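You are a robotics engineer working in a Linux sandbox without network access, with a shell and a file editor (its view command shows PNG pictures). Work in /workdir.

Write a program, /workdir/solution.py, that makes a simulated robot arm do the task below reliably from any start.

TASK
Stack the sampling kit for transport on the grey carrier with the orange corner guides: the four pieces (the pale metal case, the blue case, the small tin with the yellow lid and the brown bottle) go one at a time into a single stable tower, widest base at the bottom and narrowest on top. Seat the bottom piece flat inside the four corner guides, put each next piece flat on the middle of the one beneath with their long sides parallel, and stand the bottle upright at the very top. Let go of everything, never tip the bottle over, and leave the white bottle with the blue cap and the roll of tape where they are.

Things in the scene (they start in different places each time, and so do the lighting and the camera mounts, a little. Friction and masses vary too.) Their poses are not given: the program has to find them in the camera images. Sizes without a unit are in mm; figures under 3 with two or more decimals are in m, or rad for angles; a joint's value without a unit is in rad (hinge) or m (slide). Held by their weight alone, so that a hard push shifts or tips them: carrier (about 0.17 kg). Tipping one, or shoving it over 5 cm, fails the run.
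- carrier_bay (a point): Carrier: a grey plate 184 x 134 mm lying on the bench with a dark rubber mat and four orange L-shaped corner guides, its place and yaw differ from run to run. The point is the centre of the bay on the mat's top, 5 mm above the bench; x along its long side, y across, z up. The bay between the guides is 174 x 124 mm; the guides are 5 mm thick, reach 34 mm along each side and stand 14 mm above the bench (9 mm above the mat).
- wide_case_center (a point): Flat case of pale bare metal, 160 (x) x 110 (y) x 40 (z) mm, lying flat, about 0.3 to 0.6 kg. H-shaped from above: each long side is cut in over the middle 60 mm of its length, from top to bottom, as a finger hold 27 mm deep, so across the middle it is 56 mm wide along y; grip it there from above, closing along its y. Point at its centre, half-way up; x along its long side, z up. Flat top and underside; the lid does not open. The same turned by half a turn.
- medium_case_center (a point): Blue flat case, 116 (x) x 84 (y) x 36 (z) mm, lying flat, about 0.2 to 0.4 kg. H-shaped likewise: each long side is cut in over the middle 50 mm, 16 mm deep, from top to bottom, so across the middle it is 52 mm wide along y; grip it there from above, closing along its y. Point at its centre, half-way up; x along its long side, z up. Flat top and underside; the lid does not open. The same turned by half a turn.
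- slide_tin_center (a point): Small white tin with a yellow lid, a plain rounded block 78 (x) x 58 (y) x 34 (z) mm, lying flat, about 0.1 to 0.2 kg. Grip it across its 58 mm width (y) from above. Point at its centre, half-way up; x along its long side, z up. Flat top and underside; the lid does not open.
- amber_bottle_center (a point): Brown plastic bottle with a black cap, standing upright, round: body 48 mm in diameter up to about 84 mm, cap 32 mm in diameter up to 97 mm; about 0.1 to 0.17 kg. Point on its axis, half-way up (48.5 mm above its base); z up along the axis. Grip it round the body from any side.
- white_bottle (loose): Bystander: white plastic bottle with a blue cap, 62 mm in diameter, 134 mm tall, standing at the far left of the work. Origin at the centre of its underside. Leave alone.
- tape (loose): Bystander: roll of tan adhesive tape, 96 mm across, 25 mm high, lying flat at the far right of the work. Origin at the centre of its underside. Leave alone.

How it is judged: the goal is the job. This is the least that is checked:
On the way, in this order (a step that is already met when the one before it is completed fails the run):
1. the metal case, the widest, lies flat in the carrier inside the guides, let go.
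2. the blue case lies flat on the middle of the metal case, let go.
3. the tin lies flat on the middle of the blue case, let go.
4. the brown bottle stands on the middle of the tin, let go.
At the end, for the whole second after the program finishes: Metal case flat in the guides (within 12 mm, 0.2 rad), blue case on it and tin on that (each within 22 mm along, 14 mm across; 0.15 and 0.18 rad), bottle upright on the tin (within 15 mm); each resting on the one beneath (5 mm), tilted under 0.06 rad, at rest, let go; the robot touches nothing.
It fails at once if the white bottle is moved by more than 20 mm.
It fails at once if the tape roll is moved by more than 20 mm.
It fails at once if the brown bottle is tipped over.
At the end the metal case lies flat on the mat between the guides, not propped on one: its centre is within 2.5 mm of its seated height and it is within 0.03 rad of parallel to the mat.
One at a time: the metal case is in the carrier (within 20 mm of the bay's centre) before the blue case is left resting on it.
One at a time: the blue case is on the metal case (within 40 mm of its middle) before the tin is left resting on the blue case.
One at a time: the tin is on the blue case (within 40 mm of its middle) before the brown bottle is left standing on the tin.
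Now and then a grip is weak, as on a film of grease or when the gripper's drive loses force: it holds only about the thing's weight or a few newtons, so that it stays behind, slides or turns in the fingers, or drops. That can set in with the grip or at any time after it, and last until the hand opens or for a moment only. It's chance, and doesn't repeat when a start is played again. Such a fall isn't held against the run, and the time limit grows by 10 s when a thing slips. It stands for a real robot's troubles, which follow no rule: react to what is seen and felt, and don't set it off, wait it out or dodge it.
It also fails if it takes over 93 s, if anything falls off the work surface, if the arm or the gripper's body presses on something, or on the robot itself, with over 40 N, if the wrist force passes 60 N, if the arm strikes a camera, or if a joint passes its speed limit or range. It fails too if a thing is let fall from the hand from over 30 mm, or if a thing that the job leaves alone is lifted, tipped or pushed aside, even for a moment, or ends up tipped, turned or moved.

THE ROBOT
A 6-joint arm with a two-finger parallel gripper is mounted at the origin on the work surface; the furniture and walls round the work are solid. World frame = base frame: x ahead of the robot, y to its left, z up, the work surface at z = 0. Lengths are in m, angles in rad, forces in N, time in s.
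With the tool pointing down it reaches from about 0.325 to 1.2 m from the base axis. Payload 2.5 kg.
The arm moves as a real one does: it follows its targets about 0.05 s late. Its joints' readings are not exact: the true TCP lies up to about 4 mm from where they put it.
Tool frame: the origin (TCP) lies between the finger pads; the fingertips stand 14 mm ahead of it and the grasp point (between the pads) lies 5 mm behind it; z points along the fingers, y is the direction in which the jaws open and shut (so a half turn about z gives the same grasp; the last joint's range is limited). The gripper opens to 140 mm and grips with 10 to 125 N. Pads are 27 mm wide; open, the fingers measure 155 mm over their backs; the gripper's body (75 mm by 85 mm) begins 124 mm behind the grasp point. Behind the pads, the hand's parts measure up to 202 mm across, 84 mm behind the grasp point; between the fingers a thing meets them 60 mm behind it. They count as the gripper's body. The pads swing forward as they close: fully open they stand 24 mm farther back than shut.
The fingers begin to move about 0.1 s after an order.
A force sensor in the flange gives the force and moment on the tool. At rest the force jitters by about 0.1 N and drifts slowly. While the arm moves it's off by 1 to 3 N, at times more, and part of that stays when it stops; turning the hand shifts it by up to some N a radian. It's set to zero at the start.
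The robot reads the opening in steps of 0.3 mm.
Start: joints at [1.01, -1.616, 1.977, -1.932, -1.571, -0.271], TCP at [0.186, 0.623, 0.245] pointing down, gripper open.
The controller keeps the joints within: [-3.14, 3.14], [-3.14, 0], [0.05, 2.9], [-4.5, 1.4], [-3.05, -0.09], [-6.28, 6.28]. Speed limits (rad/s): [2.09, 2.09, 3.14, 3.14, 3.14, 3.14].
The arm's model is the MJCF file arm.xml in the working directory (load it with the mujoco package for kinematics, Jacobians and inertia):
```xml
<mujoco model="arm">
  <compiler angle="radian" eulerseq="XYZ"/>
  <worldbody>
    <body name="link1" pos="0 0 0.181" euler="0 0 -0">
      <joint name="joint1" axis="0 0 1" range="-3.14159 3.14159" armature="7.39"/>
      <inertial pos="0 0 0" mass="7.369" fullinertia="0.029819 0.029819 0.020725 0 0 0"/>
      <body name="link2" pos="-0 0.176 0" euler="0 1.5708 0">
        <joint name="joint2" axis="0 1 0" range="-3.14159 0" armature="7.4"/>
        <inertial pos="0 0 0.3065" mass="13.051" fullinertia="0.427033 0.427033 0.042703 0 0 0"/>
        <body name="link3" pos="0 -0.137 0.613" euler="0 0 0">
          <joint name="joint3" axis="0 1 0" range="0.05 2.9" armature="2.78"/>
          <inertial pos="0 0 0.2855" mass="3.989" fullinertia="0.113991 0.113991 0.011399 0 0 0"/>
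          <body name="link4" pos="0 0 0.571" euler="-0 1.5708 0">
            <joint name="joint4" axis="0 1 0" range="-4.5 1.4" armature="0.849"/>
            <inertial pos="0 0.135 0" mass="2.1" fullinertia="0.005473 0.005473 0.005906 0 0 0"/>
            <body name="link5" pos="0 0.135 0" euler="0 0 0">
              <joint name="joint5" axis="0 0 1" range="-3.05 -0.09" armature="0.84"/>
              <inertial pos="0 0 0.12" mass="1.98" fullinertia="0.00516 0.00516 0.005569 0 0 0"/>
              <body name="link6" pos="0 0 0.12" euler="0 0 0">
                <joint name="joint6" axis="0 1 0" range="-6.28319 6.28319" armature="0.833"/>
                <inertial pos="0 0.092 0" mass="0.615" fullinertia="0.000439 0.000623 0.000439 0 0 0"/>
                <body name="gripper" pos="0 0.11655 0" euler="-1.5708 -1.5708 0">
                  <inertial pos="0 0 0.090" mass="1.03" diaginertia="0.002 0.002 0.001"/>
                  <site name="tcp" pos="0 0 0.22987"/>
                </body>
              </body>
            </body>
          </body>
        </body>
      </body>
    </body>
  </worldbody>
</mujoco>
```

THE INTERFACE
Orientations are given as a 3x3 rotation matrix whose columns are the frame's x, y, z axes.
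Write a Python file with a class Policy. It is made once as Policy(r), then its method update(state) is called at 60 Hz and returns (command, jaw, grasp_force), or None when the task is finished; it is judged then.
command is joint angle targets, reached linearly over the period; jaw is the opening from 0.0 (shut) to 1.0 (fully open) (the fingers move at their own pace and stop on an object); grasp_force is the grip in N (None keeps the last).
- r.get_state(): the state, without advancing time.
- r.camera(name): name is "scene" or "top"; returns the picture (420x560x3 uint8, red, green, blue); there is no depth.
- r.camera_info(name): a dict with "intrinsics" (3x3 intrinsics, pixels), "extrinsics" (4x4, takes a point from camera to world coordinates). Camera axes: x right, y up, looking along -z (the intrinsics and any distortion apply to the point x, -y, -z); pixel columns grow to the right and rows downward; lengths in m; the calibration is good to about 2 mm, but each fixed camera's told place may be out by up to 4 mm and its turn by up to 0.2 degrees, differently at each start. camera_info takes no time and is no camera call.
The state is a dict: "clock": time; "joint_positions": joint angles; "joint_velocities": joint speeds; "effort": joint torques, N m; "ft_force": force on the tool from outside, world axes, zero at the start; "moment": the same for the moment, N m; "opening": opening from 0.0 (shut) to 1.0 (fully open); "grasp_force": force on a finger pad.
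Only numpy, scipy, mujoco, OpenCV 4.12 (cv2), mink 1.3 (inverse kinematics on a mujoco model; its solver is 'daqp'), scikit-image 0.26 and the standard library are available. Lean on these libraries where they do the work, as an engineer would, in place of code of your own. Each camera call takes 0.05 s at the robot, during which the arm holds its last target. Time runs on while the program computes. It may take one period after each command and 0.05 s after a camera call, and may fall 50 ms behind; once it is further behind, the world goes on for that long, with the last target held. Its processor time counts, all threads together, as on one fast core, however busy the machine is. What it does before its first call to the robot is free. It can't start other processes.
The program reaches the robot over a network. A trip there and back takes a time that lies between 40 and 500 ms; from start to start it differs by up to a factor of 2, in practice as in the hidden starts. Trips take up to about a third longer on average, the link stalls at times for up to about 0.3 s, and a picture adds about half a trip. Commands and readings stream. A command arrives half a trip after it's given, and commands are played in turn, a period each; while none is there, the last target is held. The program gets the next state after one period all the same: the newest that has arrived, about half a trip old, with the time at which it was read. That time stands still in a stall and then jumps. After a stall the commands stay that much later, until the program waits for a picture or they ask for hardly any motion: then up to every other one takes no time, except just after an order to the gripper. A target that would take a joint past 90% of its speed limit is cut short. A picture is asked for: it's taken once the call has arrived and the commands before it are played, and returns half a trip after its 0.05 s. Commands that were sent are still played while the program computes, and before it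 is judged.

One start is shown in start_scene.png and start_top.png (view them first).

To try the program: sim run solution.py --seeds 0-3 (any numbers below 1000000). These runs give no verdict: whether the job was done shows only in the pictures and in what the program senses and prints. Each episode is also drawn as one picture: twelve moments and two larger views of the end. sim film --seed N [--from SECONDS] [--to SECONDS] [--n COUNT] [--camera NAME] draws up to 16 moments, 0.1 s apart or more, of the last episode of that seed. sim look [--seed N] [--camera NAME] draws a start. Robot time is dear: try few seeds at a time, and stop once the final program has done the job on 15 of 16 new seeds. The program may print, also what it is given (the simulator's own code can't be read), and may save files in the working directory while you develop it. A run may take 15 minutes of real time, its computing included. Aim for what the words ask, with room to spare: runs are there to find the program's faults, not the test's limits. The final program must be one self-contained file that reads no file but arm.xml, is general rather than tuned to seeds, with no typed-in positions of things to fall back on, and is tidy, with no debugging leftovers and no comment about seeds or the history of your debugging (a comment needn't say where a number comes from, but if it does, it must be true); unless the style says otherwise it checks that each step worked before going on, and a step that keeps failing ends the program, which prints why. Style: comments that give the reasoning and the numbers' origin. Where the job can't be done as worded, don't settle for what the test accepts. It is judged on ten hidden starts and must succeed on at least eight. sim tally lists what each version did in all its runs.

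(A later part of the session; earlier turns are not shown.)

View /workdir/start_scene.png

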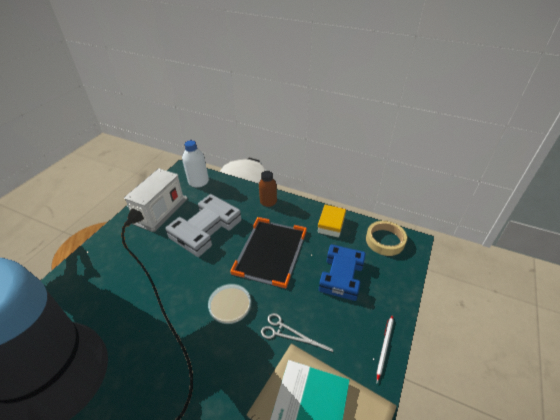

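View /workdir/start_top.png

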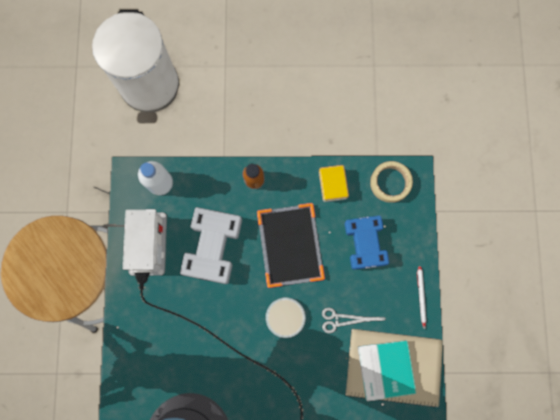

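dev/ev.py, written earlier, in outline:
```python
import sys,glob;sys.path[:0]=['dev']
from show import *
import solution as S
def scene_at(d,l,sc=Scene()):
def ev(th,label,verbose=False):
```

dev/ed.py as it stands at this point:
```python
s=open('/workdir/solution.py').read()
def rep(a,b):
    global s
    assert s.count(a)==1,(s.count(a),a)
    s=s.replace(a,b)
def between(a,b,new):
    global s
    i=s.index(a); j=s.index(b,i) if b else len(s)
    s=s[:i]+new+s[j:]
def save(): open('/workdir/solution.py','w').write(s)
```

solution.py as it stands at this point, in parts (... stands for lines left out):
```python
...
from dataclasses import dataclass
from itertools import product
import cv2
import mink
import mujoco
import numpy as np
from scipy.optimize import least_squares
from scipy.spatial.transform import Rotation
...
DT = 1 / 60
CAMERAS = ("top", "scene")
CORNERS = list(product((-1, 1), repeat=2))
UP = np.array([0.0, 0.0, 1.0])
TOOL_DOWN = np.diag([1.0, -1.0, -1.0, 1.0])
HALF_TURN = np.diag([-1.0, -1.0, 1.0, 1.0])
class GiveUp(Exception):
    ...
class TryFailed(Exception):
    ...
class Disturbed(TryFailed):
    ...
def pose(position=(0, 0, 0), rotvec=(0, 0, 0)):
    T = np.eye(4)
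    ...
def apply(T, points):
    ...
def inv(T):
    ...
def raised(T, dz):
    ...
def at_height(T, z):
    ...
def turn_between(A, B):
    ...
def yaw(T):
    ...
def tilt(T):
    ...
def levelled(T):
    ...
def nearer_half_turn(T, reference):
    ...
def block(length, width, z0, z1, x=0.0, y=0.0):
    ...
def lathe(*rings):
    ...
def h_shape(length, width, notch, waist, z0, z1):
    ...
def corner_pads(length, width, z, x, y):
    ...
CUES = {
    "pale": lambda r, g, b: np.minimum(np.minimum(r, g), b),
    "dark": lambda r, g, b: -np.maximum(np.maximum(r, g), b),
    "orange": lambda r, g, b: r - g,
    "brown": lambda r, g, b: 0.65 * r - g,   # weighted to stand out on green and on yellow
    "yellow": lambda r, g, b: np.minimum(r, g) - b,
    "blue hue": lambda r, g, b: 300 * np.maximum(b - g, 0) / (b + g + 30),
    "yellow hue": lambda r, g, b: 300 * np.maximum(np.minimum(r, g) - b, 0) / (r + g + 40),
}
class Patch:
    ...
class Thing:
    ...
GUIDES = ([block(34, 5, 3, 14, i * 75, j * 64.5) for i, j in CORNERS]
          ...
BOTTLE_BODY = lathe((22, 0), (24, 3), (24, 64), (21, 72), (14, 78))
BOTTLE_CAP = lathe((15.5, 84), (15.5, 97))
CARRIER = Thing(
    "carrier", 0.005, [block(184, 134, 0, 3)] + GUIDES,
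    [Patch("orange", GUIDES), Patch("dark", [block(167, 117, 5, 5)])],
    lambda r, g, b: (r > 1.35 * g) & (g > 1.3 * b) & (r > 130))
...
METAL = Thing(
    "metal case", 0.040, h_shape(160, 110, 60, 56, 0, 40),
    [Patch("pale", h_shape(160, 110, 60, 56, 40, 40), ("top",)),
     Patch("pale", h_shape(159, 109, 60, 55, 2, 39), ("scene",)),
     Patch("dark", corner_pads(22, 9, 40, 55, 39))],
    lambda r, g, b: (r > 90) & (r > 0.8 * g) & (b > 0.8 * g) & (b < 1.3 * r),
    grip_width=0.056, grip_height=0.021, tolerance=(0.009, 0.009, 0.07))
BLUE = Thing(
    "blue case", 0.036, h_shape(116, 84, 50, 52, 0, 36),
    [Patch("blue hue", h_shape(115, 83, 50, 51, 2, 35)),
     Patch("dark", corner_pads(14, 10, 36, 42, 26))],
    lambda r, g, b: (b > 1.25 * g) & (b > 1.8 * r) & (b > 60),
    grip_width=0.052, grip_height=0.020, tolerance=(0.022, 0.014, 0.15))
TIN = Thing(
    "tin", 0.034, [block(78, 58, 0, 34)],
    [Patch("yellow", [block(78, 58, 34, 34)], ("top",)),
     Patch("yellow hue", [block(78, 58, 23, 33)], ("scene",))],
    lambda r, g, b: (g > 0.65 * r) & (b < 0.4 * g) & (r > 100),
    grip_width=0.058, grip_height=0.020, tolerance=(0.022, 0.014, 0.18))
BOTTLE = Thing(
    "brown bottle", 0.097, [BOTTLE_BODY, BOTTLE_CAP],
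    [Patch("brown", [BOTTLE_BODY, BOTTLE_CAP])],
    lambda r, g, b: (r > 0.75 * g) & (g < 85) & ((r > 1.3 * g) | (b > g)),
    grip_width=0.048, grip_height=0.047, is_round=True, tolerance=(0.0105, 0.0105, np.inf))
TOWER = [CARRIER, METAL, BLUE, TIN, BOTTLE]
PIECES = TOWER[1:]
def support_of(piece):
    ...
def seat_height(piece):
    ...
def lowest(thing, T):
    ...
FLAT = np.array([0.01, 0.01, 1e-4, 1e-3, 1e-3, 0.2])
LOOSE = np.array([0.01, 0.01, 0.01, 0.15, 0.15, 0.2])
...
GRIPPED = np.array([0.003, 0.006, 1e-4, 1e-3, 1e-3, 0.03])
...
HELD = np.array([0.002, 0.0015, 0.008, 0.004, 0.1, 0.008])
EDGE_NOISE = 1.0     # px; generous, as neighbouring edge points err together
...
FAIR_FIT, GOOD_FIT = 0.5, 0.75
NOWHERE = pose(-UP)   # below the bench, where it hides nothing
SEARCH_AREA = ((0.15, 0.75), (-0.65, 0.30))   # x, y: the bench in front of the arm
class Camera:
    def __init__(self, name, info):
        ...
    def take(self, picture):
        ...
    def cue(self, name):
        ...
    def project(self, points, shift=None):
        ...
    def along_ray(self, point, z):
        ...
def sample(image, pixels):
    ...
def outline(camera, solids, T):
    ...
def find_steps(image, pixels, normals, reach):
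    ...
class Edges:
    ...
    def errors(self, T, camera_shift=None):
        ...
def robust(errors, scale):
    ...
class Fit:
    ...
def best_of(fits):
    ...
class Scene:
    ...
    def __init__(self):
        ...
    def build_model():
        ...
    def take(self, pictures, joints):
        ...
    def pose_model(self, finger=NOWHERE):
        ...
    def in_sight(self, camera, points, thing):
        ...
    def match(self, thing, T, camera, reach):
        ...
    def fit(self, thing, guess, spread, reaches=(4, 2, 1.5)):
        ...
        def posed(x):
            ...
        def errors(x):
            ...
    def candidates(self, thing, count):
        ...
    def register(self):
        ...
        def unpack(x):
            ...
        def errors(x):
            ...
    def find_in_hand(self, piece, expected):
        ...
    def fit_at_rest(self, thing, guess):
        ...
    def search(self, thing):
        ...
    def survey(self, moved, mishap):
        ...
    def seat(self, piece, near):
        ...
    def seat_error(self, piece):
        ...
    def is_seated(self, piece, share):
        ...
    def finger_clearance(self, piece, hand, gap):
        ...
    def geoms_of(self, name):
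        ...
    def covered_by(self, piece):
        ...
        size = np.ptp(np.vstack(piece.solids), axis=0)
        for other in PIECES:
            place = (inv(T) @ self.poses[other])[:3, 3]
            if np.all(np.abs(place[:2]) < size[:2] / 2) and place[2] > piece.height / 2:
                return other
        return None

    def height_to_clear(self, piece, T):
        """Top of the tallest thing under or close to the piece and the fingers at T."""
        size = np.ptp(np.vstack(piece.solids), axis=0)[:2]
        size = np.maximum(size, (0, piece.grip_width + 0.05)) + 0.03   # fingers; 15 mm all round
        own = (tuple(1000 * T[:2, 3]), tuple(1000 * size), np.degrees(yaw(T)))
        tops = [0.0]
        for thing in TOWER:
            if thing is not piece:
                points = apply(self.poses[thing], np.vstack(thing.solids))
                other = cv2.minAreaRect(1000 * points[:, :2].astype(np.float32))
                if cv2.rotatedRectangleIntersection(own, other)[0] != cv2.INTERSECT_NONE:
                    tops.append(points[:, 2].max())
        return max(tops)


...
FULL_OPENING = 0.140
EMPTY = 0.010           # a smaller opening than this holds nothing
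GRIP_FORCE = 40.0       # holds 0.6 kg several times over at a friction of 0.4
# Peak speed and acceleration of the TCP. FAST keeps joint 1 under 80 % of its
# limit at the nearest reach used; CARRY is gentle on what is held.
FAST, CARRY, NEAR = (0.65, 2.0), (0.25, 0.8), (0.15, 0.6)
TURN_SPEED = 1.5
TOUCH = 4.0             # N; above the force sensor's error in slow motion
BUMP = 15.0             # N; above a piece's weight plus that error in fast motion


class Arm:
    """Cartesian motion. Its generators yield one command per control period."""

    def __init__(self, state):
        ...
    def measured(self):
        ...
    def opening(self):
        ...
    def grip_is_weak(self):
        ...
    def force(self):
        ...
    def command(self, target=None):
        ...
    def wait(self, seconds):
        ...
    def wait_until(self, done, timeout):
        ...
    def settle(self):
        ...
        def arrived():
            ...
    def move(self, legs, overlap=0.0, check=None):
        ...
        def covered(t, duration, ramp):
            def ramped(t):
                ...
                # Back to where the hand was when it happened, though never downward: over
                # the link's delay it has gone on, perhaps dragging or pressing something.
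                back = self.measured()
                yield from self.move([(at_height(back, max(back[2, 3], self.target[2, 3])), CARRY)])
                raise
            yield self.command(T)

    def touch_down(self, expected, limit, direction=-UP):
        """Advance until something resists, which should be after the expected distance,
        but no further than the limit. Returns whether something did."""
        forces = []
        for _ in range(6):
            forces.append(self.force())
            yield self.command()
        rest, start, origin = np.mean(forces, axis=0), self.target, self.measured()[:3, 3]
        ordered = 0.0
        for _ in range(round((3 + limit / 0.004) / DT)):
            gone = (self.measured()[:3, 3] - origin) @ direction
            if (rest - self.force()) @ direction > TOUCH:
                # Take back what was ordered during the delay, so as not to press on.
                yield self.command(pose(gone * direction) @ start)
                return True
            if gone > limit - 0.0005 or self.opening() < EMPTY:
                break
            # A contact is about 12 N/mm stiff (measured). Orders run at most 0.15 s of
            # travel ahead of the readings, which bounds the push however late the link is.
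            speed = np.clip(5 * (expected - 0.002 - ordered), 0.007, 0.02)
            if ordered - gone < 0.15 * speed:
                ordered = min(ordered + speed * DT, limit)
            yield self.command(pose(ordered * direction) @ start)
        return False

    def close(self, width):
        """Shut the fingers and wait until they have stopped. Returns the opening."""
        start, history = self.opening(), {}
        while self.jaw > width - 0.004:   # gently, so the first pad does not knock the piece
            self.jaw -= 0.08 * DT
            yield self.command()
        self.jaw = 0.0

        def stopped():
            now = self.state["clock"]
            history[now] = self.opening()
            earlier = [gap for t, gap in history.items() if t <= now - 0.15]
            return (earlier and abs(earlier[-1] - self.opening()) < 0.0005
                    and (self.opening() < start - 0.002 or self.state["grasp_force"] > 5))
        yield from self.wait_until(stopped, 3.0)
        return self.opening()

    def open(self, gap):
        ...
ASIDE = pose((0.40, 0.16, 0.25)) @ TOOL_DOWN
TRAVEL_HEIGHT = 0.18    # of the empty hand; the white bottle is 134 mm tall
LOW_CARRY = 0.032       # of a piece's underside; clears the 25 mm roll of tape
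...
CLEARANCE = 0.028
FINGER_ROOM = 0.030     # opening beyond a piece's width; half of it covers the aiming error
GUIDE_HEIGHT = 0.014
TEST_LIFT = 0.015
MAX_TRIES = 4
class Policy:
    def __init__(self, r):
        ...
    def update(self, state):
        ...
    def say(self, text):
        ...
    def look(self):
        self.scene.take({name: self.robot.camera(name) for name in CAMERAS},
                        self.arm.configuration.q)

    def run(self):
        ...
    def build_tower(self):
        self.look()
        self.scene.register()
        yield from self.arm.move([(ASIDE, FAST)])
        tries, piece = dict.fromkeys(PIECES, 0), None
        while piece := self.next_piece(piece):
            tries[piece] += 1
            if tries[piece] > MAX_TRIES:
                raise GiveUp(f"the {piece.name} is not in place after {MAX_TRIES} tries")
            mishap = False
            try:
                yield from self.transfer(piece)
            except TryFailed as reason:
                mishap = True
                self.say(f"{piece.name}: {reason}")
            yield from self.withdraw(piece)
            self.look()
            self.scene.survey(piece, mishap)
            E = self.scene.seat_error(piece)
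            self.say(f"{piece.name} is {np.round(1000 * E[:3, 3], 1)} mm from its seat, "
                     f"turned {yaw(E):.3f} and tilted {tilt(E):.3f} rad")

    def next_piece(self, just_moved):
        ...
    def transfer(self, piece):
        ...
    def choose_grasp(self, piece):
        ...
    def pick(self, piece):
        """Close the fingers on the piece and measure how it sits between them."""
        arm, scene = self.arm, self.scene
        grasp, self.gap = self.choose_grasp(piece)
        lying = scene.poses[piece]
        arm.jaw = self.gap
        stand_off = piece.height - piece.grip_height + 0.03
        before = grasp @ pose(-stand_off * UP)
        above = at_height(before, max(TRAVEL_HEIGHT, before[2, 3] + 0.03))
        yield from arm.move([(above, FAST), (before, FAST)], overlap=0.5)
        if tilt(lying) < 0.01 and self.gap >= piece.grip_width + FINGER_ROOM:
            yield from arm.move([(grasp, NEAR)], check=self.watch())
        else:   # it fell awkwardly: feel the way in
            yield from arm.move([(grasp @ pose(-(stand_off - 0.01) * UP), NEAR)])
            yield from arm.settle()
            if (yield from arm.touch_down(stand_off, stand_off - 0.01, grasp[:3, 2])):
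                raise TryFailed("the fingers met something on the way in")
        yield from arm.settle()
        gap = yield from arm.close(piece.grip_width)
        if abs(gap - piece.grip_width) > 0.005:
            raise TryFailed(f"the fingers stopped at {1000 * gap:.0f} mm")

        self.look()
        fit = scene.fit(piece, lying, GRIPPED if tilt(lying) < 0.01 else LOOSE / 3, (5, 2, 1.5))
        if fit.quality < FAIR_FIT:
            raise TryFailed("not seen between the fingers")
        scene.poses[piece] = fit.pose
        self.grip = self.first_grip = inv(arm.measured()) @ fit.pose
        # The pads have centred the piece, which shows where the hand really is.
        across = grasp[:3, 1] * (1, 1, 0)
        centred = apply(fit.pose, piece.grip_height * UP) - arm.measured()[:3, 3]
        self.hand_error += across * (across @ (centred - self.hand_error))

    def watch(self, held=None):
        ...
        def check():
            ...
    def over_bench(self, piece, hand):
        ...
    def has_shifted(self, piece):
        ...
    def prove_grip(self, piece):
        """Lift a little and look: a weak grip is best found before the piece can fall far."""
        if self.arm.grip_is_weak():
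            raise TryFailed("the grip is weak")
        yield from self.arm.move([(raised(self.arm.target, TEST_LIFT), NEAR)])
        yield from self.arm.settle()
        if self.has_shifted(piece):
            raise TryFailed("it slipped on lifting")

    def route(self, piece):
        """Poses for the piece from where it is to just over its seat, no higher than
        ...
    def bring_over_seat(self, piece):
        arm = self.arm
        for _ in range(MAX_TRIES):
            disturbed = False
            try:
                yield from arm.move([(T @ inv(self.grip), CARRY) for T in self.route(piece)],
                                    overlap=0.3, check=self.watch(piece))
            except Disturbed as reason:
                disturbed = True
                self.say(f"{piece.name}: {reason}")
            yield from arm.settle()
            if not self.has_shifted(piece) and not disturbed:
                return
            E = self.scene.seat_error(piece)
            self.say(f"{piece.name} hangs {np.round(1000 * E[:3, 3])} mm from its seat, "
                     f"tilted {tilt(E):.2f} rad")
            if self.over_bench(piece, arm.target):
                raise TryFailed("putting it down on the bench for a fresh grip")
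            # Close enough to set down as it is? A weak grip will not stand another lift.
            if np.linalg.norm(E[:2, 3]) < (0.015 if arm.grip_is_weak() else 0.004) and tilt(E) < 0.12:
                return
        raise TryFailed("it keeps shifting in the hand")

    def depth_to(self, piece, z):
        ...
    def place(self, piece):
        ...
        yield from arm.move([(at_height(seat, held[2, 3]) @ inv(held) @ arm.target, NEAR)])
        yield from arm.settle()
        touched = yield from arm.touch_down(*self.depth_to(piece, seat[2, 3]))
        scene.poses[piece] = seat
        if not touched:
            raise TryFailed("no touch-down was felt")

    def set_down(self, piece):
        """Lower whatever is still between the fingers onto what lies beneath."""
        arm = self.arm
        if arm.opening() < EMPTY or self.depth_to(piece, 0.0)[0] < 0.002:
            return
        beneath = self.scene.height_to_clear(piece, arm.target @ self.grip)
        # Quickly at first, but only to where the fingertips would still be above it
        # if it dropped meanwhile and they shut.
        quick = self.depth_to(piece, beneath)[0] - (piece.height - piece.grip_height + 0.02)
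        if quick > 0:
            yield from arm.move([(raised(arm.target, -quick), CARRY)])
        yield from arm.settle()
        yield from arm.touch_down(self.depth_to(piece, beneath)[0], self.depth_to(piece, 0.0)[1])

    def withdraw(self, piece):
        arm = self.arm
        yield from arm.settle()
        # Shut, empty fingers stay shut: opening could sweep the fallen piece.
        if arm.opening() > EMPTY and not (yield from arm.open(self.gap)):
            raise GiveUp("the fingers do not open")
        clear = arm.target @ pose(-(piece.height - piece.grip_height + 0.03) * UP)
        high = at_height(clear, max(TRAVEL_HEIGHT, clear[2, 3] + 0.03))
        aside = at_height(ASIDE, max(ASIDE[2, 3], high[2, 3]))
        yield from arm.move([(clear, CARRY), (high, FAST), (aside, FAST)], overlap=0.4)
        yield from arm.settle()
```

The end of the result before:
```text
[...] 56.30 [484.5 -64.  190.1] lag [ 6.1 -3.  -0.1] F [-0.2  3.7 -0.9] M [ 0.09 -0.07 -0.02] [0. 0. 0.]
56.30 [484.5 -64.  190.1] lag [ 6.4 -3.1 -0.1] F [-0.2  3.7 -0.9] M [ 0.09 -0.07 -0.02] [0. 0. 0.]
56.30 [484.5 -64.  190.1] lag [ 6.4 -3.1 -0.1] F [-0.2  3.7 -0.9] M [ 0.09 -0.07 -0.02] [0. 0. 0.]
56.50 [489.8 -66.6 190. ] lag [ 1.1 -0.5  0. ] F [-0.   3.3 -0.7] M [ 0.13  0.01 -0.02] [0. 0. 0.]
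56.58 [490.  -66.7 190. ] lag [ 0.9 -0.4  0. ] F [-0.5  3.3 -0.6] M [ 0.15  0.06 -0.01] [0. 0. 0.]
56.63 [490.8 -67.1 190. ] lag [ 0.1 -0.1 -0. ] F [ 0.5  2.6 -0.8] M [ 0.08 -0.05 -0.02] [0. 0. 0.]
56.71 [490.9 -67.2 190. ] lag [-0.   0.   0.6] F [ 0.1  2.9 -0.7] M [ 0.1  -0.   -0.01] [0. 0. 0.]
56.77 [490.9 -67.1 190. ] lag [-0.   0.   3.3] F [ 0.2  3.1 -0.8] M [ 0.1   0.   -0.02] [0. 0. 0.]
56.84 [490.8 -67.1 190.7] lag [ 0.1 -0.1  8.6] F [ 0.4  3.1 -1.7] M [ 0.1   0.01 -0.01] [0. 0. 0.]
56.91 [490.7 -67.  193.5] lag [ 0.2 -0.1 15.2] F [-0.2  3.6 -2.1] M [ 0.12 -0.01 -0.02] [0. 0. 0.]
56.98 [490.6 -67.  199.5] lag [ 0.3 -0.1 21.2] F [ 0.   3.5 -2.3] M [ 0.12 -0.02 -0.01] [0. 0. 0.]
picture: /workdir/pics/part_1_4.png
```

```bash
cd /workdir; cat > dev/e5.py <<'E'
from ev import *
out=[]
for d in RUNS:
    L=d['log']
    for l in d['looks'][1:]:
        if l['hand'][1,3]>0.1 or not l['fits'] or l['fits'][0][2][2]<1e-3: continue
        if np.linalg.norm(l['hand'][:2,3]-l['poses']['carrier'][:2,3])>.015: continue
        i=np.searchsorted(L[:,0],l['t']+.01); j=i+np.argmax(L[i:,15]>0)
        seg=L[i:j]; dz=np.diff(seg[:,6]); 
        if not (dz<-5e-5).any(): continue
        k=np.argmax(dz<-5e-5); rest=seg[max(k-6,0):k+1,9].mean(); m=seg[k:,3]>seg[:,3].min()+.0015
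        if m.any(): out.append(((seg[k:,9][m]-rest).max(),(L[j-20:j+10,9]-rest).max()))
o=np.array(out);print(np.sort(o[:,0]).round(1));print(np.sort(o[:,1]).round(1))
E
python dev/e5.py
```

```text
[0.8 0.8 0.8 0.9 0.9 1.  1.  1.  1.1 1.1 1.1 1.1 1.1 1.1 1.2 1.2 1.2 1.3 1.3 1.3 1.4 1.4 1.4 1.4 1.4 1.4 1.4 1.4 1.4 1.5 1.6 1.6 1.7 1.7 1.7 1.8 1.8 2.  2.7]
[ 7.1  7.7  7.8  8.9 10.2 10.5 10.7 11.2 11.5 11.8 11.8 12.  12.4 12.5 12.9 13.  13.4 13.6 13.7 13.9 14.  14.2 14.4 14.7 14.7 14.8 15.1 15.7 15.7 16.2 16.4 16.7 16.8 17.2 17.3 18.2 24.7 25.2 29.3]
```

```bash
cd /workdir; PYTHONPATH=dev python - <<'E'
from ed import *
rep("TOUCH = 4.0             # N; above the force sensor's error in slow motion","TOUCH = 5.0             # N; the sensor strayed by up to 2.7 N in slow descents")
between("    def touch_down(","    def close(",'''    def advance(self, expected, limit, direction):
        """Go slowly until something resists, which should be after the expected distance,
        but no further than the limit. Returns whether something did."""
        forces = []
        for _ in range(6):
            forces.append(self.force())
            yield self.command()
        rest, start, origin = np.mean(forces, axis=0), self.target, self.measured()[:3, 3]
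        ordered = 0.0
        for _ in range(round((3 + limit / 0.003) / DT)):
            gone = (self.measured()[:3, 3] - origin) @ direction
            if (rest - self.force()) @ direction > TOUCH:
                # Take back what was ordered during the delay, so as not to press on.
                yield self.command(pose(gone * direction) @ start)
                return True
            if gone > limit - 0.001 or self.opening() < EMPTY:
                break
            # A contact is about 12 N/mm stiff (measured). Orders run at most 0.15 s of
            # travel ahead of the readings, which bounds the push however late the link is.
            speed = np.clip(5 * min(ordered, expected - 0.002 - ordered), 0.007, 0.02)
            if ordered - gone < 0.15 * speed:
                ordered = min(ordered + speed * DT, limit)
            yield self.command(pose(ordered * direction) @ start)
        return False

    def touch_down(self, expected, limit, direction=-UP):
        """Like advance, but an early touch counts only when felt twice at the same place:
        a stray force reading must not lead to letting go in mid-air."""
        origin, gone, last_touch = self.target[:3, 3], 0.0, -np.inf
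        while (yield from self.advance(expected - gone, limit - gone, direction)):
            touch = (self.target[:3, 3] - origin) @ direction
            if touch > expected - 0.004 or touch < last_touch + 0.0015:
                return True
            last_touch, gone = touch, touch - 0.001
            yield from self.move([(pose(-0.001 * direction) @ self.target, NEAR)])
            yield from self.wait(0.25)
        return False

''')
rep('''                        self.arm.configuration.q)
''','''                        self.arm.configuration.q)
        self.arm.state = self.robot.get_state()
''')
rep('''        if self.arm.grip_is_weak():
            raise TryFailed("the grip is weak")
''','')
rep('''            raise TryFailed("it slipped on lifting")
''','''            raise TryFailed("it slipped on lifting")
        if self.arm.grip_is_weak():
            raise TryFailed("the grip is weak")
''')
rep('''                self.say(f"{piece.name}: {reason}")
            yield from arm.settle()
''','''                self.say(f"{piece.name}: {reason}")
                yield from arm.wait(0.3)   # time for the fingers to shut, if it has gone
            yield from arm.settle()
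''')
between("    def set_down(","    def withdraw",'''    def set_down(self, piece):
        """Lower whatever is still between the fingers onto what lies beneath."""
        arm, scene = self.arm, self.scene
        held = arm.target @ self.grip
        highest, floor = scene.height_to_clear(piece, held), scene.height_under(piece, held)
        if arm.opening() < EMPTY or self.depth_to(piece, floor)[0] < 0.002:
            return
        # Quickly at first, but only to where the fingertips would still be above it
        # if it dropped meanwhile and they shut.
        quick = self.depth_to(piece, highest)[0] - (piece.height - piece.grip_height + 0.02)
        if quick > 0:
            yield from arm.move([(raised(arm.target, -quick), CARRY)])
        yield from arm.settle()
        yield from arm.touch_down(*self.depth_to(piece, floor))

''')
rep('''    def height_to_clear(self''','''    def height_under(self, piece, T):
        """Height of the bench or the thing straight below the middle of the piece at T."""
        self.pose_model()
        middle = apply(T, piece.height / 2 * UP)
        drop = mujoco.mj_ray(self.model, self.data, middle, -UP, None, True,
                             self.model.body(piece.name).id, np.zeros(1, np.int32))
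        return 0.0 if drop < 0 else max(middle[2] - drop, 0.0)

    def height_to_clear(self''')
rep("piece.grip_width) > 0.005:","piece.grip_width) > 0.006:")
save()
E
sed -n '/^class Scene/,$p' solution.py
```

```text
class Scene:
    """Where the things are believed to be, and the means to update that."""

    def __init__(self):
        self.model = self.build_model()
        self.data = mujoco.MjData(self.model)
        self.cameras = {}
        self.poses = {}

    @staticmethod
    def build_model():
        """Rough solids of the arm and the things, to tell what a camera cannot see."""
        spec = mujoco.MjSpec.from_file("arm.xml")
        geom = mujoco.mjtGeom
        for link, radius, start, end in (
                ("link2", 0.065, (0, 0, 0), (0, 0, 0.613)),
                ("link3", 0.055, (0, 0, 0), (0, 0, 0.571)),
                ("link4", 0.050, (0, 0, 0), (0, 0.135, 0)),
                ("link5", 0.055, (0, 0, -0.03), (0, 0, 0.12)),
                ("link6", 0.052, (0, -0.02, 0), (0, 0.17, 0))):
            spec.body(link).add_geom(type=geom.mjGEOM_CAPSULE, size=(radius, 0, 0),
                                     fromto=(*start, *end))
        hand = spec.body("gripper")   # as seen in pictures, holding a piece
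        for side in (-1, 1):
            for y, z, size in ((0.034, 0.203, (0.015, 0.008, 0.041)),
                               (0.026, 0.135, (0.019, 0.012, 0.030)),
                               (0.056, 0.140, (0.014, 0.016, 0.045))):
                hand.add_geom(type=geom.mjGEOM_BOX, pos=(0, side * y, z), size=size)
        for thing in TOWER:
            body = spec.worldbody.add_body(name=thing.name, mocap=True)
            for i, solid in enumerate(thing.solids):
                name = f"{thing.name} {i}"
                spec.add_mesh(name=name, uservert=solid.ravel())
                body.add_geom(type=geom.mjGEOM_MESH, meshname=name)
        finger = spec.worldbody.add_body(name="finger", mocap=True)   # a probe: pad and knuckle
        finger.add_geom(type=geom.mjGEOM_BOX, pos=(0, 0.005, -0.02), size=(0.0135, 0.005, 0.032))
        finger.add_geom(type=geom.mjGEOM_BOX, pos=(0, 0.02, -0.075), size=(0.015, 0.025, 0.035))
        return spec.compile()

    def take(self, pictures, joints):
        for name, picture in pictures.items():
            self.cameras[name].take(picture)
        self.data.qpos[:] = joints

    def pose_model(self, finger=NOWHERE):
        for i, T in enumerate([self.poses.get(thing, NOWHERE) for thing in TOWER] + [finger]):
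            self.data.mocap_pos[i] = T[:3, 3]
            mujoco.mju_mat2Quat(self.data.mocap_quat[i], T[:3, :3].ravel())
        mujoco.mj_kinematics(self.model, self.data)

    def in_sight(self, camera, points, thing):
        eye = camera.pose[:3, 3].copy()
        own, hit = self.model.body(thing.name).id, np.zeros(1, np.int32)
        distance = np.array([mujoco.mj_ray(self.model, self.data, eye, ray, None, True, own, hit)
                             for ray in points - eye])
        return (distance < 0) | (distance > 0.997)   # in ray lengths: some 3 mm of grace

    def match(self, thing, T, camera, reach):
        found, visible = [], 0
        for patch in thing.patches:
            if camera.name not in patch.cameras:
                continue
            points, normals = outline(camera, patch.solids, T)
            seen = self.in_sight(camera, apply(T, points), thing)
            if seen.any():
                points, normals = points[seen], normals[seen]
                uv = camera.project(apply(T, points))
                offset, ok = find_steps(camera.cue(patch.cue), uv, normals, reach)
                found.append(np.hstack([points, normals, uv + offset[:, None] * normals])[ok])
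                visible += len(points)
        found = np.vstack(found) if found else np.zeros((0, 7))
        return Edges(camera, found[:, :3], found[:, 3:5], found[:, 5:], visible)

    def fit(self, thing, guess, spread, reaches=(4, 2, 1.5)):
        """The pose near the guess whose outline best lies on edges in both pictures."""
        self.pose_model()
        centre = pose(thing.height / 2 * UP)
        back = inv(centre)
        if thing.is_round:
            spread = np.r_[spread[:5], 1e-3]

        def posed(x):
            return guess @ centre @ pose(x[:3] * spread[:3], x[3:] * spread[3:]) @ back

        def errors(x):
            T = posed(x)
            return np.concatenate([robust(e.errors(T), reach / 3) for e in edges] + [x])

        x = np.zeros(6)
        for reach in reaches:
            edges = [self.match(thing, posed(x), c, reach) for c in self.cameras.values()]
            x = least_squares(errors, x, ftol=1e-3, max_nfev=8).x
        on_edges = sum(np.sum(np.abs(e.errors(posed(x))) < 0.8) for e in edges)
        return Fit(posed(x), on_edges / max(sum(e.visible for e in edges), 30))

    def candidates(self, thing, count):
        """Flat poses on the bench at which the top picture best matches the
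        thing's coloured patch with other colours all round it."""
        cell, radius = 0.003, 42   # 126 mm: holds the carrier and a rim at any yaw
        camera, solids = self.cameras["top"], thing.patches[0].solids
        top = max(solid[:, 2].max() for solid in solids)
        xs, ys = (np.arange(lo - radius * cell, hi + radius * cell, cell) for lo, hi in SEARCH_AREA)
        grid = np.stack([*np.meshgrid(xs, ys), np.full((len(ys), len(xs)), top)], axis=-1)
        mask = sample(thing.colour(*camera.planes).astype(np.float32), camera.project(grid))
        angles = [0.0] if thing.is_round else np.arange(0, np.pi, np.pi / 24)
        scores = []
        for angle in angles:
            inside = np.zeros((2 * radius + 1,) * 2, np.float32)
            for solid in solids:
                xy = apply(pose(rotvec=angle * UP), solid)[:, :2] / cell + radius
                cv2.fillConvexPoly(inside, cv2.convexHull(np.round(xy).astype(np.int32)), 1)
            rim = cv2.dilate(inside, np.ones((7, 7))) - inside
            scores.append(cv2.matchTemplate(mask, inside / inside.sum() - rim / rim.sum(),
                                            cv2.TM_CCORR))
        score, which = np.max(scores, axis=0), np.argmax(scores, axis=0)
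        for _ in range(count):
            j, i = np.unravel_index(np.argmax(score), score.shape)
            yield pose((xs[i + radius], ys[j + radius], 0), angles[which[j, i]] * UP)
            cv2.circle(score, (int(i), int(j)), 12, -1, cv2.FILLED)

    def register(self):
        """Find everything on the bench and bring the two cameras into agreement."""
        for thing in TOWER:
            fits = [self.fit(thing, T, FLAT, (5, 3, 3)) for T in self.candidates(thing, 2)]
            self.poses[thing] = at_height(levelled(best_of(fits).pose), 0)
        # Standard deviations for the stated mount errors of up to 4 mm and 0.2 degrees.
        mount = np.array([0.002] * 3 + [0.0017] * 3)

        def unpack(x):
            shifts = [pose(*np.split(v * mount, 2)) for v in x[:12].reshape(2, 6)]
            poses = {thing: self.poses[thing] @ pose((0.01 * a, 0.01 * b, 0), 0.1 * c * UP)
                     for thing, (a, b, c) in zip(TOWER, x[12:].reshape(-1, 3))}
            return dict(zip(self.cameras.values(), shifts)), poses

        def errors(x):
            shifts, poses = unpack(x)
            return np.concatenate(
                [robust(e.errors(poses[thing], shifts[e.camera]), reach / 3) for thing, e in edges]
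                + [x])

        for reach in (4, 2):
            self.pose_model()
            edges = [(thing, self.match(thing, self.poses[thing], camera, reach))
                     for thing in TOWER for camera in self.cameras.values()]
            x = least_squares(errors, np.zeros(12 + 3 * len(TOWER)), ftol=1e-3, max_nfev=8).x
            shifts, self.poses = unpack(x)
            for camera, shift in shifts.items():
                camera.pose = camera.pose @ shift
        for thing in TOWER:
            if self.fit(thing, self.poses[thing], FLAT, (1.5,)).quality < FAIR_FIT:
                raise GiveUp(f"the {thing.name} cannot be found on the bench")

    def find_in_hand(self, piece, expected):
        """Fit a held piece, allowing for its having slid and turned between the pads."""
        best = self.fit(piece, expected, HELD)
        if best.quality < GOOD_FIT:
            pinch = pose(piece.grip_height * UP)
            guesses = [raised(expected @ pinch @ pose(rotvec=(0, pitch, 0)) @ inv(pinch), -drop)
                       for drop, pitch in product((0, 0.012, 0.024, 0.038), (0, -0.3, 0.3))]
            rough = best_of(self.fit(piece, T, HELD * (3, 1, 1, 1, 2, 1), (5, 2)) for T in guesses[1:])
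            other = self.fit(piece, rough.pose, HELD)
            if other.quality > best.quality + 0.05:
                best = other
        return best

    def fit_at_rest(self, thing, guess):
        """Fit a thing that nothing holds. A level pose on the bench or on its support is
        favoured: it is the likeliest, and more exact for having three unknowns fewer."""
        free = self.fit(thing, guess, LOOSE)
        fits = [free] if lowest(thing, free.pose) > -0.005 else [Fit(free.pose, 0.0)]
        z = min(0.0, seat_height(thing), key=lambda z: abs(z - free.pose[2, 3]))
        if abs(free.pose[2, 3] - z) < 0.008 and tilt(free.pose) < 0.15:
            flat = self.fit(thing, at_height(levelled(free.pose), z), FLAT, (3, 1.5))
            fits.append(Fit(at_height(levelled(flat.pose), z), flat.quality + 0.08))
        return best_of(fits)

    def search(self, thing):
        """Find a thing that may be anywhere: on the bench, on another, or leaning on one."""
        top, best = self.cameras["top"], Fit(NOWHERE, 0.0)
        heights = sorted({0.0, 0.018, BLUE.height, *map(seat_height, PIECES[1:])})
        for T in self.candidates(thing, 3):
            fits = []
            for z in heights:
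                lid = top.along_ray(T[:3, 3] + thing.height * UP, z + thing.height)
                guess = pose(lid - thing.height * UP, yaw(T) * UP)
                fits.append(self.fit(thing, guess, 2 * LOOSE, (7, 4)))
            fits.sort(key=lambda fit: -fit.quality)
            best = best_of([best] + [self.fit_at_rest(thing, fit.pose) for fit in fits[:3]])
            if best.quality > GOOD_FIT:
                break
        return best

    def survey(self, moved, mishap):
        """Update every pose, starting with the thing that was just moved."""
        for thing in sorted(TOWER, key=lambda thing: thing is not moved):
            fit = self.fit_at_rest(thing, self.poses[thing])
            if fit.quality < GOOD_FIT or (mishap and thing is moved):
                fit = best_of([fit, self.search(thing)])
            if fit.quality < FAIR_FIT:
                raise GiveUp(f"the {thing.name} is nowhere to be seen the right way up")
            self.poses[thing] = fit.pose

    def seat(self, piece, near):
        """The pose at which the piece belongs, with the yaw closest to the given pose's."""
        T = at_height(levelled(self.poses[support_of(piece)]), seat_height(piece))
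        return pose(T[:3, 3], yaw(near) * UP) if piece.is_round else nearer_half_turn(T, near)

    def seat_error(self, piece):
        """The piece's pose relative to where it belongs."""
        T = self.poses[piece]
        return inv(self.seat(piece, T)) @ T

    def is_seated(self, piece, share):
        """Whether the piece lies flat on its support, within that share of the tolerance."""
        E = self.seat_error(piece)
        off = np.abs([E[0, 3], E[1, 3], yaw(E)])
        return (np.all(off < share * np.array(piece.tolerance))
                and abs(E[2, 3]) < 0.0025 and tilt(E) < 0.03)

    def finger_clearance(self, piece, hand, gap):
        """Least distance from the opened fingers to the other things."""
        own, least = self.model.body(piece.name).id, 0.05
        others = [g for thing in TOWER for g in self.geoms_of(thing.name)
                  if self.model.geom_bodyid[g] != own]
        for side in (hand, hand @ HALF_TURN):
            self.pose_model(finger=side @ pose((0, gap / 2, 0)))
            for a, b in product(self.geoms_of("finger"), others):
                least = min(least, mujoco.mj_geomDistance(self.model, self.data, a, b, least, None))
        return least

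    def geoms_of(self, name):
        return np.flatnonzero(self.model.geom_bodyid == self.model.body(name).id)

    def covered_by(self, piece):
        """The piece that lies on this one, if any."""
        T = self.poses[piece]
        size = np.ptp(np.vstack(piece.solids), axis=0)
        for other in PIECES:
            place = (inv(T) @ self.poses[other])[:3, 3]
            if np.all(np.abs(place[:2]) < size[:2] / 2) and place[2] > piece.height / 2:
                return other
        return None

    def height_under(self, piece, T):
        """Height of the bench or the thing straight below the middle of the piece at T."""
        self.pose_model()
        middle = apply(T, piece.height / 2 * UP)
        drop = mujoco.mj_ray(self.model, self.data, middle, -UP, None, True,
                             self.model.body(piece.name).id, np.zeros(1, np.int32))
        return 0.0 if drop < 0 else max(middle[2] - drop, 0.0)

    def height_to_clear(self, piece, T):
        """Top of the tallest thing under or close to the piece and the fingers at T."""
        size = np.ptp(np.vstack(piece.solids), axis=0)[:2]
        size = np.maximum(size, (0, piece.grip_width + 0.05)) + 0.03   # fingers; 15 mm all round
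        own = (tuple(1000 * T[:2, 3]), tuple(1000 * size), np.degrees(yaw(T)))
        tops = [0.0]
        for thing in TOWER:
            if thing is not piece:
                points = apply(self.poses[thing], np.vstack(thing.solids))
                other = cv2.minAreaRect(1000 * points[:, :2].astype(np.float32))
                if cv2.rotatedRectangleIntersection(own, other)[0] != cv2.INTERSECT_NONE:
                    tops.append(points[:, 2].max())
        return max(tops)


# ----------------------------------------------------------------------- arm

FULL_OPENING = 0.140
EMPTY = 0.010           # a smaller opening than this holds nothing
GRIP_FORCE = 40.0       # holds 0.6 kg several times over at a friction of 0.4
# Peak speed and acceleration of the TCP. FAST keeps joint 1 under 80 % of its
# limit at the nearest reach used; CARRY is gentle on what is held.
FAST, CARRY, NEAR = (0.65, 2.0), (0.25, 0.8), (0.15, 0.6)
TURN_SPEED = 1.5
TOUCH = 5.0             # N; the sensor strayed by up to 2.7 N in slow descents
BUMP = 15.0             # N; above a piece's weight plus that error in fast motion


class Arm:
    """Cartesian motion. Its generators yield one command per control period."""

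    def __init__(self, state):
        self.configuration = mink.Configuration(mujoco.MjModel.from_xml_path("arm.xml"))
        self.probe = mujoco.MjData(self.configuration.model)
        self.task = mink.FrameTask("tcp", "site", position_cost=1.0, orientation_cost=0.5)
        self.state = state
        self.configuration.update(np.array(state["joint_positions"]))
        self.target = self.measured()
        self.jaw = FULL_OPENING
< truncated lines 291-403 >
...ay force reading must not lead to letting go in mid-air."""
        origin, gone, last_touch = self.target[:3, 3], 0.0, -np.inf
        while (yield from self.advance(expected - gone, limit - gone, direction)):
            touch = (self.target[:3, 3] - origin) @ direction
            if touch > expected - 0.004 or touch < last_touch + 0.0015:
                return True
            last_touch, gone = touch, touch - 0.001
            yield from self.move([(pose(-0.001 * direction) @ self.target, NEAR)])
            yield from self.wait(0.25)
        return False

    def close(self, width):
        """Shut the fingers and wait until they have stopped. Returns the opening."""
        start, history = self.opening(), {}
        while self.jaw > width - 0.004:   # gently, so the first pad does not knock the piece
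            self.jaw -= 0.08 * DT
            yield self.command()
        self.jaw = 0.0

        def stopped():
            now = self.state["clock"]
            history[now] = self.opening()
            earlier = [gap for t, gap in history.items() if t <= now - 0.15]
            return (earlier and abs(earlier[-1] - self.opening()) < 0.0005
                    and (self.opening() < start - 0.002 or self.state["grasp_force"] > 5))
        yield from self.wait_until(stopped, 3.0)
        return self.opening()

    def open(self, gap):
        self.jaw = gap
        return (yield from self.wait_until(lambda: self.opening() > gap - 0.004, 3.0))


# ---------------------------------------------------------------------- task

# Left of the work and above all that stands there: both cameras see past the arm.
ASIDE = pose((0.40, 0.16, 0.25)) @ TOOL_DOWN
TRAVEL_HEIGHT = 0.18    # of the empty hand; the white bottle is 134 mm tall
LOW_CARRY = 0.032       # of a piece's underside; clears the 25 mm roll of tape
# A piece can slide about this far down the pads before the fingers' opening tells.
# Carried this far above other things, it cannot plough into them unnoticed.
CLEARANCE = 0.028
FINGER_ROOM = 0.030     # opening beyond a piece's width; half of it covers the aiming error
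GUIDE_HEIGHT = 0.014
TEST_LIFT = 0.015
MAX_TRIES = 4


class Policy:
    def __init__(self, r):
        self.scene = Scene()
        self.robot = r
        self.scene.cameras = {name: Camera(name, r.camera_info(name)) for name in CAMERAS}
        self.arm = Arm(r.get_state())
        self.hand_error = np.zeros(3)   # where the cameras see the hand, less where the joints put it
        self.gap = FULL_OPENING         # opening that frees the piece in hand
        self.grip = self.first_grip = None   # its pose in the hand, now and when gripped
        self.steps = self.run()

    def update(self, state):
        self.arm.state = state
        return next(self.steps, None)

    def say(self, text):
        print(f"{self.arm.state['clock']:5.1f} s: {text}")

    def look(self):
        self.scene.take({name: self.robot.camera(name) for name in CAMERAS},
                        self.arm.configuration.q)
        self.arm.state = self.robot.get_state()

    def run(self):
        try:
            yield from self.build_tower()
            self.say("done: the tower stands")
        except GiveUp as reason:
            self.say(f"giving up: {reason}")

    def build_tower(self):
        self.look()
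        self.scene.register()
        yield from self.arm.move([(ASIDE, FAST)])
        tries, piece = dict.fromkeys(PIECES, 0), None
        while piece := self.next_piece(piece):
            tries[piece] += 1
            if tries[piece] > MAX_TRIES:
                raise GiveUp(f"the {piece.name} is not in place after {MAX_TRIES} tries")
            mishap = False
            try:
                yield from self.transfer(piece)
            except TryFailed as reason:
                mishap = True
                self.say(f"{piece.name}: {reason}")
            yield from self.withdraw(piece)
            self.look()
            self.scene.survey(piece, mishap)
            E = self.scene.seat_error(piece)
            self.say(f"{piece.name} is {np.round(1000 * E[:3, 3], 1)} mm from its seat, "
                     f"turned {yaw(E):.3f} and tilted {tilt(E):.3f} rad")

    def next_piece(self, just_moved):
        """The lowest piece that is out of place. The one just put down must be well
        inside its tolerance; the others get more, so that noise does not undo the tower."""
        for piece in PIECES:
            if not self.scene.is_seated(piece, 0.5 if piece is just_moved else 0.9):
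                if cover := self.scene.covered_by(piece):
                    raise GiveUp(f"the {piece.name} is out of place under the {cover.name}")
                return piece
        return None

    def transfer(self, piece):
        """One try. It ends with the piece resting on something, or out of the hand."""
        yield from self.pick(piece)
        try:
            yield from self.prove_grip(piece)
            yield from self.bring_over_seat(piece)
        except TryFailed:
            yield from self.set_down(piece)
            raise
        yield from self.place(piece)

    def choose_grasp(self, piece):
        """The hand's pose and opening: the usual ones, unless the piece has come to lie
        so near another thing that the fingers need less room or, on the bottle, another side."""
        T = self.scene.poses[piece]
        if tilt(T) > (0.2 if piece.is_round else 0.9):
            raise GiveUp(f"the {piece.name} is tipped by {tilt(T):.2f} rad")
        options = [T]
        if piece.is_round:
            # Best with a finger to either side as the oblique camera sees it.
            view = T[:3, 3] - self.scene.cameras["scene"].pose[:3, 3]
            options = [pose(T[:3, 3], (np.arctan2(view[1], view[0]) + turn) * UP)
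                       for turn in (0, -0.4, 0.4, -0.8, 0.8, -1.2)]
        for room, T in product((FINGER_ROOM, 0.02, 0.012), options):
            T = nearer_half_turn(T, ASIDE)
            hand, gap = T @ pose(piece.grip_height * UP) @ TOOL_DOWN, piece.grip_width + room
            if self.scene.finger_clearance(piece, hand, gap) > 0.002:
                self.scene.poses[piece] = T
                return pose(-self.hand_error) @ hand, gap
        raise GiveUp(f"there is no room for the fingers round the {piece.name}")

    def pick(self, piece):
        """Close the fingers on the piece and measure how it sits between them."""
        arm, scene = self.arm, self.scene
        grasp, self.gap = self.choose_grasp(piece)
        lying = scene.poses[piece]
        arm.jaw = self.gap
        stand_off = piece.height - piece.grip_height + 0.03
        before = grasp @ pose(-stand_off * UP)
        above = at_height(before, max(TRAVEL_HEIGHT, before[2, 3] + 0.03))
        yield from arm.move([(above, FAST), (before, FAST)], overlap=0.5)
        if tilt(lying) < 0.01 and self.gap >= piece.grip_width + FINGER_ROOM:
            yield from arm.move([(grasp, NEAR)], check=self.watch())
        else:   # it fell awkwardly: feel the way in
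            yield from arm.move([(grasp @ pose(-(stand_off - 0.01) * UP), NEAR)])
            yield from arm.settle()
            if (yield from arm.touch_down(stand_off, stand_off - 0.01, grasp[:3, 2])):
                raise TryFailed("the fingers met something on the way in")
        yield from arm.settle()
        gap = yield from arm.close(piece.grip_width)
        if abs(gap - piece.grip_width) > 0.006:
            raise TryFailed(f"the fingers stopped at {1000 * gap:.0f} mm")

        self.look()
        fit = scene.fit(piece, lying, GRIPPED if tilt(lying) < 0.01 else LOOSE / 3, (5, 2, 1.5))
        if fit.quality < FAIR_FIT:
            raise TryFailed("not seen between the fingers")
        scene.poses[piece] = fit.pose
        self.grip = self.first_grip = inv(arm.measured()) @ fit.pose
        # The pads have centred the piece, which shows where the hand really is.
        across = grasp[:3, 1] * (1, 1, 0)
        centred = apply(fit.pose, piece.grip_height * UP) - arm.measured()[:3, 3]
        self.hand_error += across * (across @ (centred - self.hand_error))

    def watch(self, held=None):
        """A check, for every period of a move, on the wrist force and on the fingers."""
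        arm = self.arm
        rest, gap = arm.force(), arm.opening()

        def check():
            if np.linalg.norm(arm.force() - rest) > BUMP:
                raise Disturbed("bumped into something")
            if held and arm.opening() < gap - 0.004:
                raise Disturbed("slipping out of the fingers")
            # Over other things there is nowhere to put it down: the seat is the nearest safe place.
            if held and arm.grip_is_weak() and self.over_bench(held, arm.measured()):
                raise TryFailed("the grip has gone weak")
        return check

    def over_bench(self, piece, hand):
        return self.scene.height_to_clear(piece, hand @ self.grip) == 0

    def has_shifted(self, piece):
        """Look at the held piece and, if it has slid or turned, take note of how it sits now."""
        if self.arm.opening() < EMPTY:
            raise TryFailed("it fell out of the hand")
        self.look()
        hand = self.arm.measured()
        fit = self.scene.find_in_hand(piece, hand @ self.grip)
        if fit.quality < FAIR_FIT:
            raise TryFailed("not seen in the hand")
        centre = pose(piece.height / 2 * UP)
        change = inv(hand @ self.grip @ centre) @ fit.pose @ centre
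        # From one camera the tilt of the small pieces is only good to about 0.07 rad.
        shifted = (np.linalg.norm(change[[0, 2], 3]) > 0.005
                   or tilt(change) > (0.06 if piece in (METAL, BLUE) else 0.12))
        if not shifted:   # keep the known tilt, take the measured place
            change = levelled(change)
        self.grip = self.grip @ centre @ change @ inv(centre)
        self.scene.poses[piece] = hand @ self.grip
        return shifted

    def prove_grip(self, piece):
        """Lift a little and look: a weak grip is best found before the piece can fall far."""
        yield from self.arm.move([(raised(self.arm.target, TEST_LIFT), NEAR)])
        yield from self.arm.settle()
        if self.has_shifted(piece):
            raise TryFailed("it slipped on lifting")
        if self.arm.grip_is_weak():
            raise TryFailed("the grip is weak")

    def route(self, piece):
        """Poses for the piece from where it is to just over its seat, no higher than
        need be at any point, so that it has little way to fall."""
        scene = self.scene
        start = levelled(scene.poses[piece])
        hover = scene.seat(piece, start)
        hover = at_height(hover, max(hover[2, 3], GUIDE_HEIGHT) + CLEARANCE)
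        shift, turn = hover[:3, 3] - start[:3, 3], turn_between(start, hover)
        way = [pose(start[:3, 3] + s * shift, yaw(start) * UP + s * turn)
               for s in np.linspace(0, 1, 21)]
        needs = np.array([scene.height_to_clear(piece, T) + CLEARANCE for T in way])
        needs = np.maximum(needs, max(start[2, 3], LOW_CARRY))
        low, high = needs[0], needs.max()
        if high - low > 0.025:
            climb = way[np.argmax(needs > low) - 1]
            stops = [at_height(start, low), at_height(climb, low), at_height(climb, high)]
        else:
            stops = [at_height(start, high)]
        return stops + [at_height(hover, high), hover]

    def bring_over_seat(self, piece):
        arm = self.arm
        for _ in range(MAX_TRIES):
            disturbed = False
            try:
                yield from arm.move([(T @ inv(self.grip), CARRY) for T in self.route(piece)],
                                    overlap=0.3, check=self.watch(piece))
            except Disturbed as reason:
                disturbed = True
                self.say(f"{piece.name}: {reason}")
                yield from arm.wait(0.3)   # time for the fingers to shut, if it has gone
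            yield from arm.settle()
            if not self.has_shifted(piece) and not disturbed:
                return
            E = self.scene.seat_error(piece)
            self.say(f"{piece.name} hangs {np.round(1000 * E[:3, 3])} mm from its seat, "
                     f"tilted {tilt(E):.2f} rad")
            if self.over_bench(piece, arm.target):
                raise TryFailed("putting it down on the bench for a fresh grip")
            # Close enough to set down as it is? A weak grip will not stand another lift.
            if np.linalg.norm(E[:2, 3]) < (0.015 if arm.grip_is_weak() else 0.004) and tilt(E) < 0.12:
                return
        raise TryFailed("it keeps shifting in the hand")

    def depth_to(self, piece, z):
        """How far the hand has to go down for the piece to touch height z, and how far it
        may: a loose piece can slide back up to where it was first gripped, and the arm's
        height is uncertain by 4 mm."""
        now, first = (lowest(piece, self.arm.target @ grip) for grip in (self.grip, self.first_grip))
        return now - z, max(now, first) - z + 0.004

    def place(self, piece):
        arm, scene = self.arm, self.scene
        held = scene.poses[piece]
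        seat = scene.seat(piece, held)
        yield from arm.move([(at_height(seat, held[2, 3]) @ inv(held) @ arm.target, NEAR)])
        yield from arm.settle()
        touched = yield from arm.touch_down(*self.depth_to(piece, seat[2, 3]))
        scene.poses[piece] = seat
        if not touched:
            raise TryFailed("no touch-down was felt")

    def set_down(self, piece):
        """Lower whatever is still between the fingers onto what lies beneath."""
        arm, scene = self.arm, self.scene
        held = arm.target @ self.grip
        highest, floor = scene.height_to_clear(piece, held), scene.height_under(piece, held)
        if arm.opening() < EMPTY or self.depth_to(piece, floor)[0] < 0.002:
            return
        # Quickly at first, but only to where the fingertips would still be above it
        # if it dropped meanwhile and they shut.
        quick = self.depth_to(piece, highest)[0] - (piece.height - piece.grip_height + 0.02)
        if quick > 0:
            yield from arm.move([(raised(arm.target, -quick), CARRY)])
        yield from arm.settle()
        yield from arm.touch_down(*self.depth_to(piece, floor))

    def withdraw(self, piece):
        arm = self.arm
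        yield from arm.settle()
        # Shut, empty fingers stay shut: opening could sweep the fallen piece.
        if arm.opening() > EMPTY and not (yield from arm.open(self.gap)):
            raise GiveUp("the fingers do not open")
        clear = arm.target @ pose(-(piece.height - piece.grip_height + 0.03) * UP)
        high = at_height(clear, max(TRAVEL_HEIGHT, clear[2, 3] + 0.03))
        aside = at_height(ASIDE, max(ASIDE[2, 3], high[2, 3]))
        yield from arm.move([(clear, CARRY), (high, FAST), (aside, FAST)], overlap=0.4)
        yield from arm.settle()
```

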